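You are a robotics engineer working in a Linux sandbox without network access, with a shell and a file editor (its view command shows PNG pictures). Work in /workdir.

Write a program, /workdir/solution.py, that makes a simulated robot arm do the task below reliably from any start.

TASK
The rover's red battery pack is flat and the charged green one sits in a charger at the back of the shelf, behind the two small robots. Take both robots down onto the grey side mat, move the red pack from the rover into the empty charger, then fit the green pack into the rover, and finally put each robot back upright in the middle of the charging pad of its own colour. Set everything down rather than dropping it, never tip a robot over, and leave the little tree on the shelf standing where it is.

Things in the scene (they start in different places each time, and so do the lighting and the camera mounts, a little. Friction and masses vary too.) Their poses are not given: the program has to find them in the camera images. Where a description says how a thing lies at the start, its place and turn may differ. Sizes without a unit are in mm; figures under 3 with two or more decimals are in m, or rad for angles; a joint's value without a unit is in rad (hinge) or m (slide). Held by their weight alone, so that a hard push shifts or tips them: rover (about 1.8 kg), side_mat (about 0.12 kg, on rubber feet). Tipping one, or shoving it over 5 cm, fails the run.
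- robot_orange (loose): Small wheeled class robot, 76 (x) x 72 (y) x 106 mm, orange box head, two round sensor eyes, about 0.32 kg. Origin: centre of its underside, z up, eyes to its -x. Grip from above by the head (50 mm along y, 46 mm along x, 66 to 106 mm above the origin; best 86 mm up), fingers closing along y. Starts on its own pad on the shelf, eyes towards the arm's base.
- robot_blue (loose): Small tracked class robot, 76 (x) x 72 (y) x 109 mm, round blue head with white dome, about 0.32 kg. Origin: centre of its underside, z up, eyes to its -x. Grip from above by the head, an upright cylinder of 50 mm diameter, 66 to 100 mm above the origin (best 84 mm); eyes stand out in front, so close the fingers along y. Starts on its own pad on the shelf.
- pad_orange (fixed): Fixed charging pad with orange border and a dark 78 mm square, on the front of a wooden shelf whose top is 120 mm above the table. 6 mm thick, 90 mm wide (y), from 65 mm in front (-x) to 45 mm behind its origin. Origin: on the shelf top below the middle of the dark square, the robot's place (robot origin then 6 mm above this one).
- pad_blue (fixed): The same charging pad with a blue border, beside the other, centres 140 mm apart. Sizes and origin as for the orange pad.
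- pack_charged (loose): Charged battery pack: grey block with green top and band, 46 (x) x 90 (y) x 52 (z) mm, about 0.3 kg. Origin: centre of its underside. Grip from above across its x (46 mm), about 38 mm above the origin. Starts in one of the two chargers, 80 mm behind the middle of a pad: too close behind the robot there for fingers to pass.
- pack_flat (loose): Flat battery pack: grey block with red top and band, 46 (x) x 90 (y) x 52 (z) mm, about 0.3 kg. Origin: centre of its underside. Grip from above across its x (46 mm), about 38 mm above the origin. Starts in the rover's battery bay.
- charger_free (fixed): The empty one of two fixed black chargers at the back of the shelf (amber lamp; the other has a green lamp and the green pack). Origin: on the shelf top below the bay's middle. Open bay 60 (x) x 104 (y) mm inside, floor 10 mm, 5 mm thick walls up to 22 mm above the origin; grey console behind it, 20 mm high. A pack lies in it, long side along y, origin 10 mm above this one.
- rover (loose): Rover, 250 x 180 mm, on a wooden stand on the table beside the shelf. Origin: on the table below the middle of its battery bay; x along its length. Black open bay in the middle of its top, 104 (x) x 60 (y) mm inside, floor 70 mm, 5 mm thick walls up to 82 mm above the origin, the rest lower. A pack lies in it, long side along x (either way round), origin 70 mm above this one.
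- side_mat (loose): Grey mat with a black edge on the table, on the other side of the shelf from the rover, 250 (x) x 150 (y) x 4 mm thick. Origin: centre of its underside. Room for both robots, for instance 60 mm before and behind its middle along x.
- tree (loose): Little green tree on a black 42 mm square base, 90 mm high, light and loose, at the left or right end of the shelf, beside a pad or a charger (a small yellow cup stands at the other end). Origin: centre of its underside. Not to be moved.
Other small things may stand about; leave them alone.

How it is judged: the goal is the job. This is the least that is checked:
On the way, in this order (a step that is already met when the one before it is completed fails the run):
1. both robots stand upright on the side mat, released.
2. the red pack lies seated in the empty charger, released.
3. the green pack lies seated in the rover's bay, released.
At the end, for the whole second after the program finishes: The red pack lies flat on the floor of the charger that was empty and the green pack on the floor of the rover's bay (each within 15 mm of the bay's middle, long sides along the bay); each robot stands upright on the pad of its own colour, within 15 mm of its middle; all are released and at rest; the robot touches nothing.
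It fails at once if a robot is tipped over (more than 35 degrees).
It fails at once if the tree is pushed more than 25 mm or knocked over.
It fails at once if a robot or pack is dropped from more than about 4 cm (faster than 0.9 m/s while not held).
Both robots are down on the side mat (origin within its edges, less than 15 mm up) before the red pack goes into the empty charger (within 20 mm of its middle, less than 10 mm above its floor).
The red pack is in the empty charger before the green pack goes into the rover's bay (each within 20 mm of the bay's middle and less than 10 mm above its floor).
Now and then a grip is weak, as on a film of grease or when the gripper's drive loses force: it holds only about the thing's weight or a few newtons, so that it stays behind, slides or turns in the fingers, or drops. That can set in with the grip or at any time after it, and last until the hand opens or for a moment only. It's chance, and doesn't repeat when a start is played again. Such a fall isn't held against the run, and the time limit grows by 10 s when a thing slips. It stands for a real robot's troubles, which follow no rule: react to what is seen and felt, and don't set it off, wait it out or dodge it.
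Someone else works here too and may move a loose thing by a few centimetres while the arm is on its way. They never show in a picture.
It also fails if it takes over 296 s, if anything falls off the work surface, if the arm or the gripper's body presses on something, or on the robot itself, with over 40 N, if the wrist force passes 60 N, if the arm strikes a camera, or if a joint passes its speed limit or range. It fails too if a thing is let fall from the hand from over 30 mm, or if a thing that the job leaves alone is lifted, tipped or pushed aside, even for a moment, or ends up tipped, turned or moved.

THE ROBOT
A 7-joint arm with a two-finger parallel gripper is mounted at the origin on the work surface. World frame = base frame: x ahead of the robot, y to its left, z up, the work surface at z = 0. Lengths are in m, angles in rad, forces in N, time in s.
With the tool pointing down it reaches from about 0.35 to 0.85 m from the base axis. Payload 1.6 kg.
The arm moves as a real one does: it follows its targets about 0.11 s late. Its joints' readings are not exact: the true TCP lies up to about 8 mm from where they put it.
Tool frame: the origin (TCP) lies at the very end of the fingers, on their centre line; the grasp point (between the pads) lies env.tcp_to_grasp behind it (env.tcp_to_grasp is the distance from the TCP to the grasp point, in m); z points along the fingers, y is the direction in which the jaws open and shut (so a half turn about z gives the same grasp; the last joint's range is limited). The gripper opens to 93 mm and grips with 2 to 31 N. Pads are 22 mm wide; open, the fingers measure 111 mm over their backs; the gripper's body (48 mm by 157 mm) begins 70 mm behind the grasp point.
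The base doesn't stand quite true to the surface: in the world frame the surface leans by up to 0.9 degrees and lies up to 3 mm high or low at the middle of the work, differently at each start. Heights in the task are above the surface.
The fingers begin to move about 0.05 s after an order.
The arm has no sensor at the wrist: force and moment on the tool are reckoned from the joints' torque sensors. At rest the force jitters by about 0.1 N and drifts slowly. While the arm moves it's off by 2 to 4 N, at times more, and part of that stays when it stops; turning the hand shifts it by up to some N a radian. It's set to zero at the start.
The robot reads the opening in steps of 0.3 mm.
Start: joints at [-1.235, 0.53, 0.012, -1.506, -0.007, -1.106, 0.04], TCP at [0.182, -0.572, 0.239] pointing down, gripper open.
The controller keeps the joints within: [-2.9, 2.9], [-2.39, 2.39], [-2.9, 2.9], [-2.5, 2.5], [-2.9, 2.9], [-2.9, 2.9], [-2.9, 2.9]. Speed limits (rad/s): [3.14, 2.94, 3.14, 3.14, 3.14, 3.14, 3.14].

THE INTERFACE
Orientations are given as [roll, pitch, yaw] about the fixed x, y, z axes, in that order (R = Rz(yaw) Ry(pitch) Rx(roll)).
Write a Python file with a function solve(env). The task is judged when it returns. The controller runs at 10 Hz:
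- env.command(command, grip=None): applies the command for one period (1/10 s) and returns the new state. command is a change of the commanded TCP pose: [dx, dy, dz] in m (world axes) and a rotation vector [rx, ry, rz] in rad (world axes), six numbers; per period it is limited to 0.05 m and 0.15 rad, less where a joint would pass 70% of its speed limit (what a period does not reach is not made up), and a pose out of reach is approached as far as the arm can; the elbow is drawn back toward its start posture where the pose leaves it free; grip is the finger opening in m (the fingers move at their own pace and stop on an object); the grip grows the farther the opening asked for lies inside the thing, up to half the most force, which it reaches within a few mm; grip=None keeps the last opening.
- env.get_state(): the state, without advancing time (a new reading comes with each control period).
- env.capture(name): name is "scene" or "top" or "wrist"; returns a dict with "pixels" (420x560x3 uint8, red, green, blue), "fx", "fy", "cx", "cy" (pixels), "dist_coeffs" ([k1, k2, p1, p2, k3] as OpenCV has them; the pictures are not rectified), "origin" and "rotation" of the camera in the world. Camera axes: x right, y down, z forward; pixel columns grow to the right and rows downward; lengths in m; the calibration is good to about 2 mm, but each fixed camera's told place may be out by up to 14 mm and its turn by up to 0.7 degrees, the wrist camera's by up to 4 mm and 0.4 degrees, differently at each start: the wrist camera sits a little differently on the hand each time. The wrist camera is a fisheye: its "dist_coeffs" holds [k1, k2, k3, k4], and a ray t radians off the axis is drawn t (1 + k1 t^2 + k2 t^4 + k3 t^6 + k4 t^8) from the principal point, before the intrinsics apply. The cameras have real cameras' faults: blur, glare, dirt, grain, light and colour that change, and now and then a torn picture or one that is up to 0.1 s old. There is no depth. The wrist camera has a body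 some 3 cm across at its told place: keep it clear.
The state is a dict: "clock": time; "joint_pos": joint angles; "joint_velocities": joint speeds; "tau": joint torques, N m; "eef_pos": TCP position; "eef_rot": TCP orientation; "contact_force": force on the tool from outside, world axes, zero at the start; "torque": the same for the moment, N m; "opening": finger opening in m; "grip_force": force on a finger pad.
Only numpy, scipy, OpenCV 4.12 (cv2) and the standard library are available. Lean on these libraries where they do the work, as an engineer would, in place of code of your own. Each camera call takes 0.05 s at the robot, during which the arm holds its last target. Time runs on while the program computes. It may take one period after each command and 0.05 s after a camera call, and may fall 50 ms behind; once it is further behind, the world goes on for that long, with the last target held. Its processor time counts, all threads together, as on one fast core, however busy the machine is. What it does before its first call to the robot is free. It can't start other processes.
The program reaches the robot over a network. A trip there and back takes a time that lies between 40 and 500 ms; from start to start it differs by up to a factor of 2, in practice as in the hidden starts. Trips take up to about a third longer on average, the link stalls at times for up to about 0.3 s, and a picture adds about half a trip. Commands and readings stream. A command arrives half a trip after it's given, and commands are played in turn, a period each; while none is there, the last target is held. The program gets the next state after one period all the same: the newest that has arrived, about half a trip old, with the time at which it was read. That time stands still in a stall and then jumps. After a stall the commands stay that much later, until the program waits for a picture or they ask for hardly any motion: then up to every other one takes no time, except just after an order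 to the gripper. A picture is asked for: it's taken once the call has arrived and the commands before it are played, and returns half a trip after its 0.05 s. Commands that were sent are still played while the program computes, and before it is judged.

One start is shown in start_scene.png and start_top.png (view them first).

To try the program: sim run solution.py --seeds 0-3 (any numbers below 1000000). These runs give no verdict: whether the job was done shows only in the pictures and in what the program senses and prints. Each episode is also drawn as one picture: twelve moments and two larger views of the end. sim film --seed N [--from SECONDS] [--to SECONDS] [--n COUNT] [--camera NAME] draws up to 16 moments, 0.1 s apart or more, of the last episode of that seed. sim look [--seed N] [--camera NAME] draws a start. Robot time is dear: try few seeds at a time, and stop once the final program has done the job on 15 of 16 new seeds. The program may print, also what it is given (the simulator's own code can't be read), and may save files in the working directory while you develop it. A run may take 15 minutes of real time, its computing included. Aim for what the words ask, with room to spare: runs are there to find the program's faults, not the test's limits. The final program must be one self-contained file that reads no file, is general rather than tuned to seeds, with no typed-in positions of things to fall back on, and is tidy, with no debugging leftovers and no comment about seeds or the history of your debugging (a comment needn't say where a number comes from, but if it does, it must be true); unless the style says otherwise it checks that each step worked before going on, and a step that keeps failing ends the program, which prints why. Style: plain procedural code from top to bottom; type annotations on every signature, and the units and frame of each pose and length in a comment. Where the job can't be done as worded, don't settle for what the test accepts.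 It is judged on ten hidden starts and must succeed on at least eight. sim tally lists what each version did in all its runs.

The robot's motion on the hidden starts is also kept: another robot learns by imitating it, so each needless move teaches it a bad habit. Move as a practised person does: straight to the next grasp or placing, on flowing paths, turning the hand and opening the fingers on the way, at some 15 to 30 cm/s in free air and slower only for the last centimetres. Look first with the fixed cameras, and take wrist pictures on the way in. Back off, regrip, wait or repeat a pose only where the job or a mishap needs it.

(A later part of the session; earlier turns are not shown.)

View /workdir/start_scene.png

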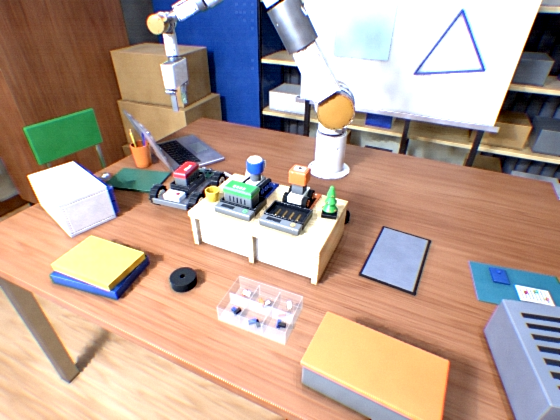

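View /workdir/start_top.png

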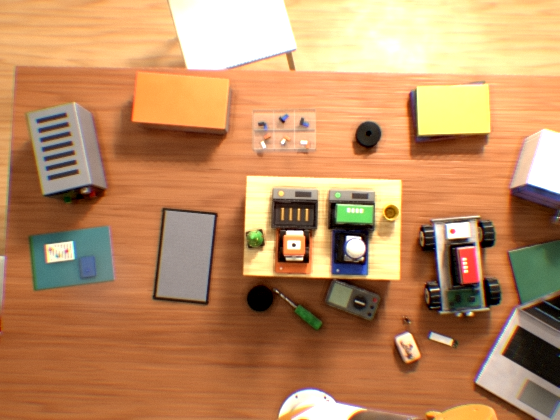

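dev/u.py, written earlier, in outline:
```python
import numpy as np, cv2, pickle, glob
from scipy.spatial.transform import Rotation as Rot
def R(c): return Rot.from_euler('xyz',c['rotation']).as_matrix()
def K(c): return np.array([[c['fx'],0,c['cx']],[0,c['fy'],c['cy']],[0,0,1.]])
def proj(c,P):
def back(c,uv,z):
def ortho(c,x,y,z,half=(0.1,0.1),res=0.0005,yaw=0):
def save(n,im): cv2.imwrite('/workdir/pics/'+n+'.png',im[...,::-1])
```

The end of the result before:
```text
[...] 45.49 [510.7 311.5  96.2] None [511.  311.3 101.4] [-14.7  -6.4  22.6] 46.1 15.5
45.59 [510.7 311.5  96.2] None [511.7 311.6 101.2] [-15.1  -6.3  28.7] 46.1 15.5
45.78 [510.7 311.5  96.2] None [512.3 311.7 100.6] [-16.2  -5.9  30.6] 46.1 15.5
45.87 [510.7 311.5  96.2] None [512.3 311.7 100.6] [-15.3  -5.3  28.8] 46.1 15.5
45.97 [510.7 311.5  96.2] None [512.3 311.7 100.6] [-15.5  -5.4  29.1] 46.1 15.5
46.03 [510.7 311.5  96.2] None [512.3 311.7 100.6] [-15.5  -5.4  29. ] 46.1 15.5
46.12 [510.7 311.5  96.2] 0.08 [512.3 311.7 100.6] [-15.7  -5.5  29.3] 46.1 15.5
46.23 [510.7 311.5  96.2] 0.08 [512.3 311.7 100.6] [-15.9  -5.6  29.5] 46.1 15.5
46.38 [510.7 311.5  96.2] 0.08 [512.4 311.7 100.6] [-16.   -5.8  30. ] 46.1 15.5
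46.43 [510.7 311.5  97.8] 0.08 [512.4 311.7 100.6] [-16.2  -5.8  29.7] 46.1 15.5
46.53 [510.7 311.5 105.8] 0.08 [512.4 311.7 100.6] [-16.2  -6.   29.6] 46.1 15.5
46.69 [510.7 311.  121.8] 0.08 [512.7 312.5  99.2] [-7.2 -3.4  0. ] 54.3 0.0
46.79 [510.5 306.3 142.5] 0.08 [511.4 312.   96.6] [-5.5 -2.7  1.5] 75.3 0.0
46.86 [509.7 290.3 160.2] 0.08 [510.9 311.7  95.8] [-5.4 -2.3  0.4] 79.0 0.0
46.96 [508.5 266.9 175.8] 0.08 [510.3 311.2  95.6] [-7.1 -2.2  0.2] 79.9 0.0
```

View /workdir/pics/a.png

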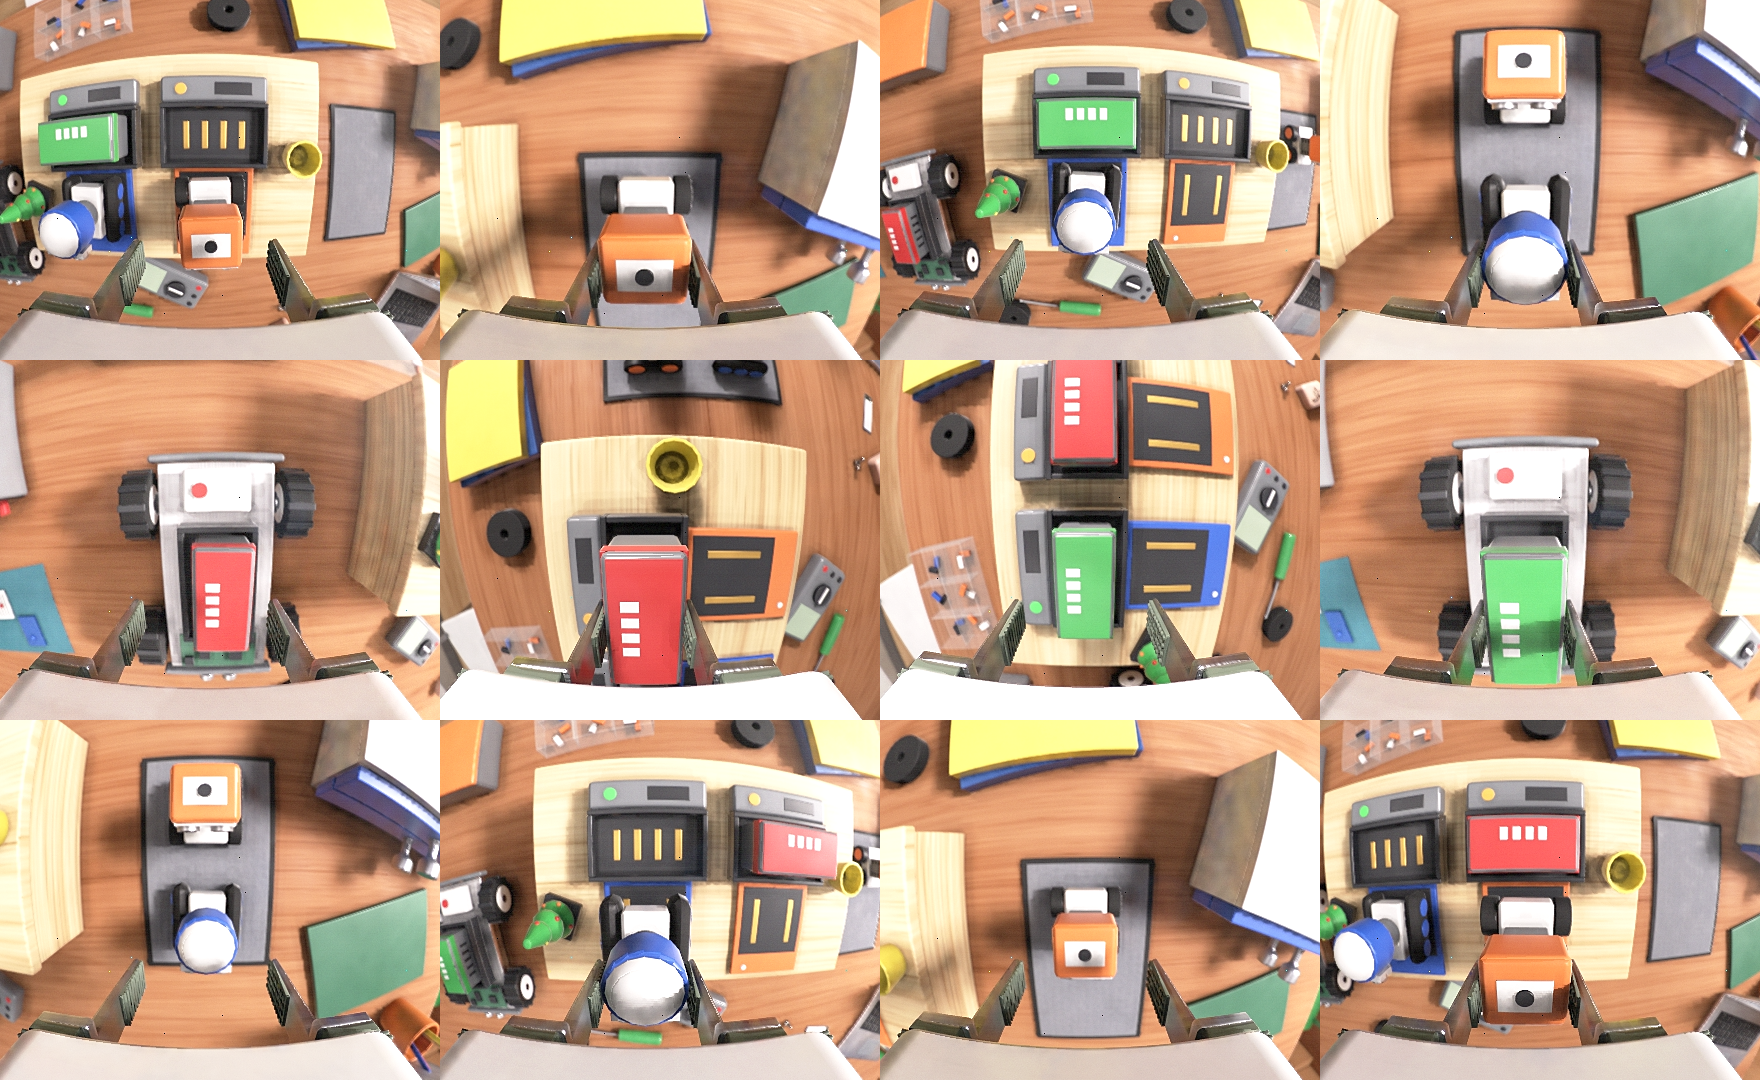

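```bash
cd /workdir/dev; python3 -c "
from u import *
L=pickle.load(open('../data/run_220944646.pkl','rb'))
C=[e[2] for e in L if e[0]=='cap' and e[1]=='wrist'][1:]
save('a',np.vstack([np.hstack([grid(C[6],.5436,-.130,.1265,-.092,(.075,.06),.0002),grid(C[8],.5945,-.4097,.107,-.038,(.075,.06),.0002)])]))
z=lambda i,x,y,w=200,h=200,f=4:cv2.resize(C[i]['pixels'][y:y+h,x:x+w],None,fx=f,fy=f,interpolation=cv2.INTER_CUBIC)
save('b',np.vstack([np.hstack([z(1,165,160),z(3,165,160)]),np.hstack([z(5,165,160),z(7,165,160)])]))
"
```

View /workdir/pics/a.png

View /workdir/pics/b.png

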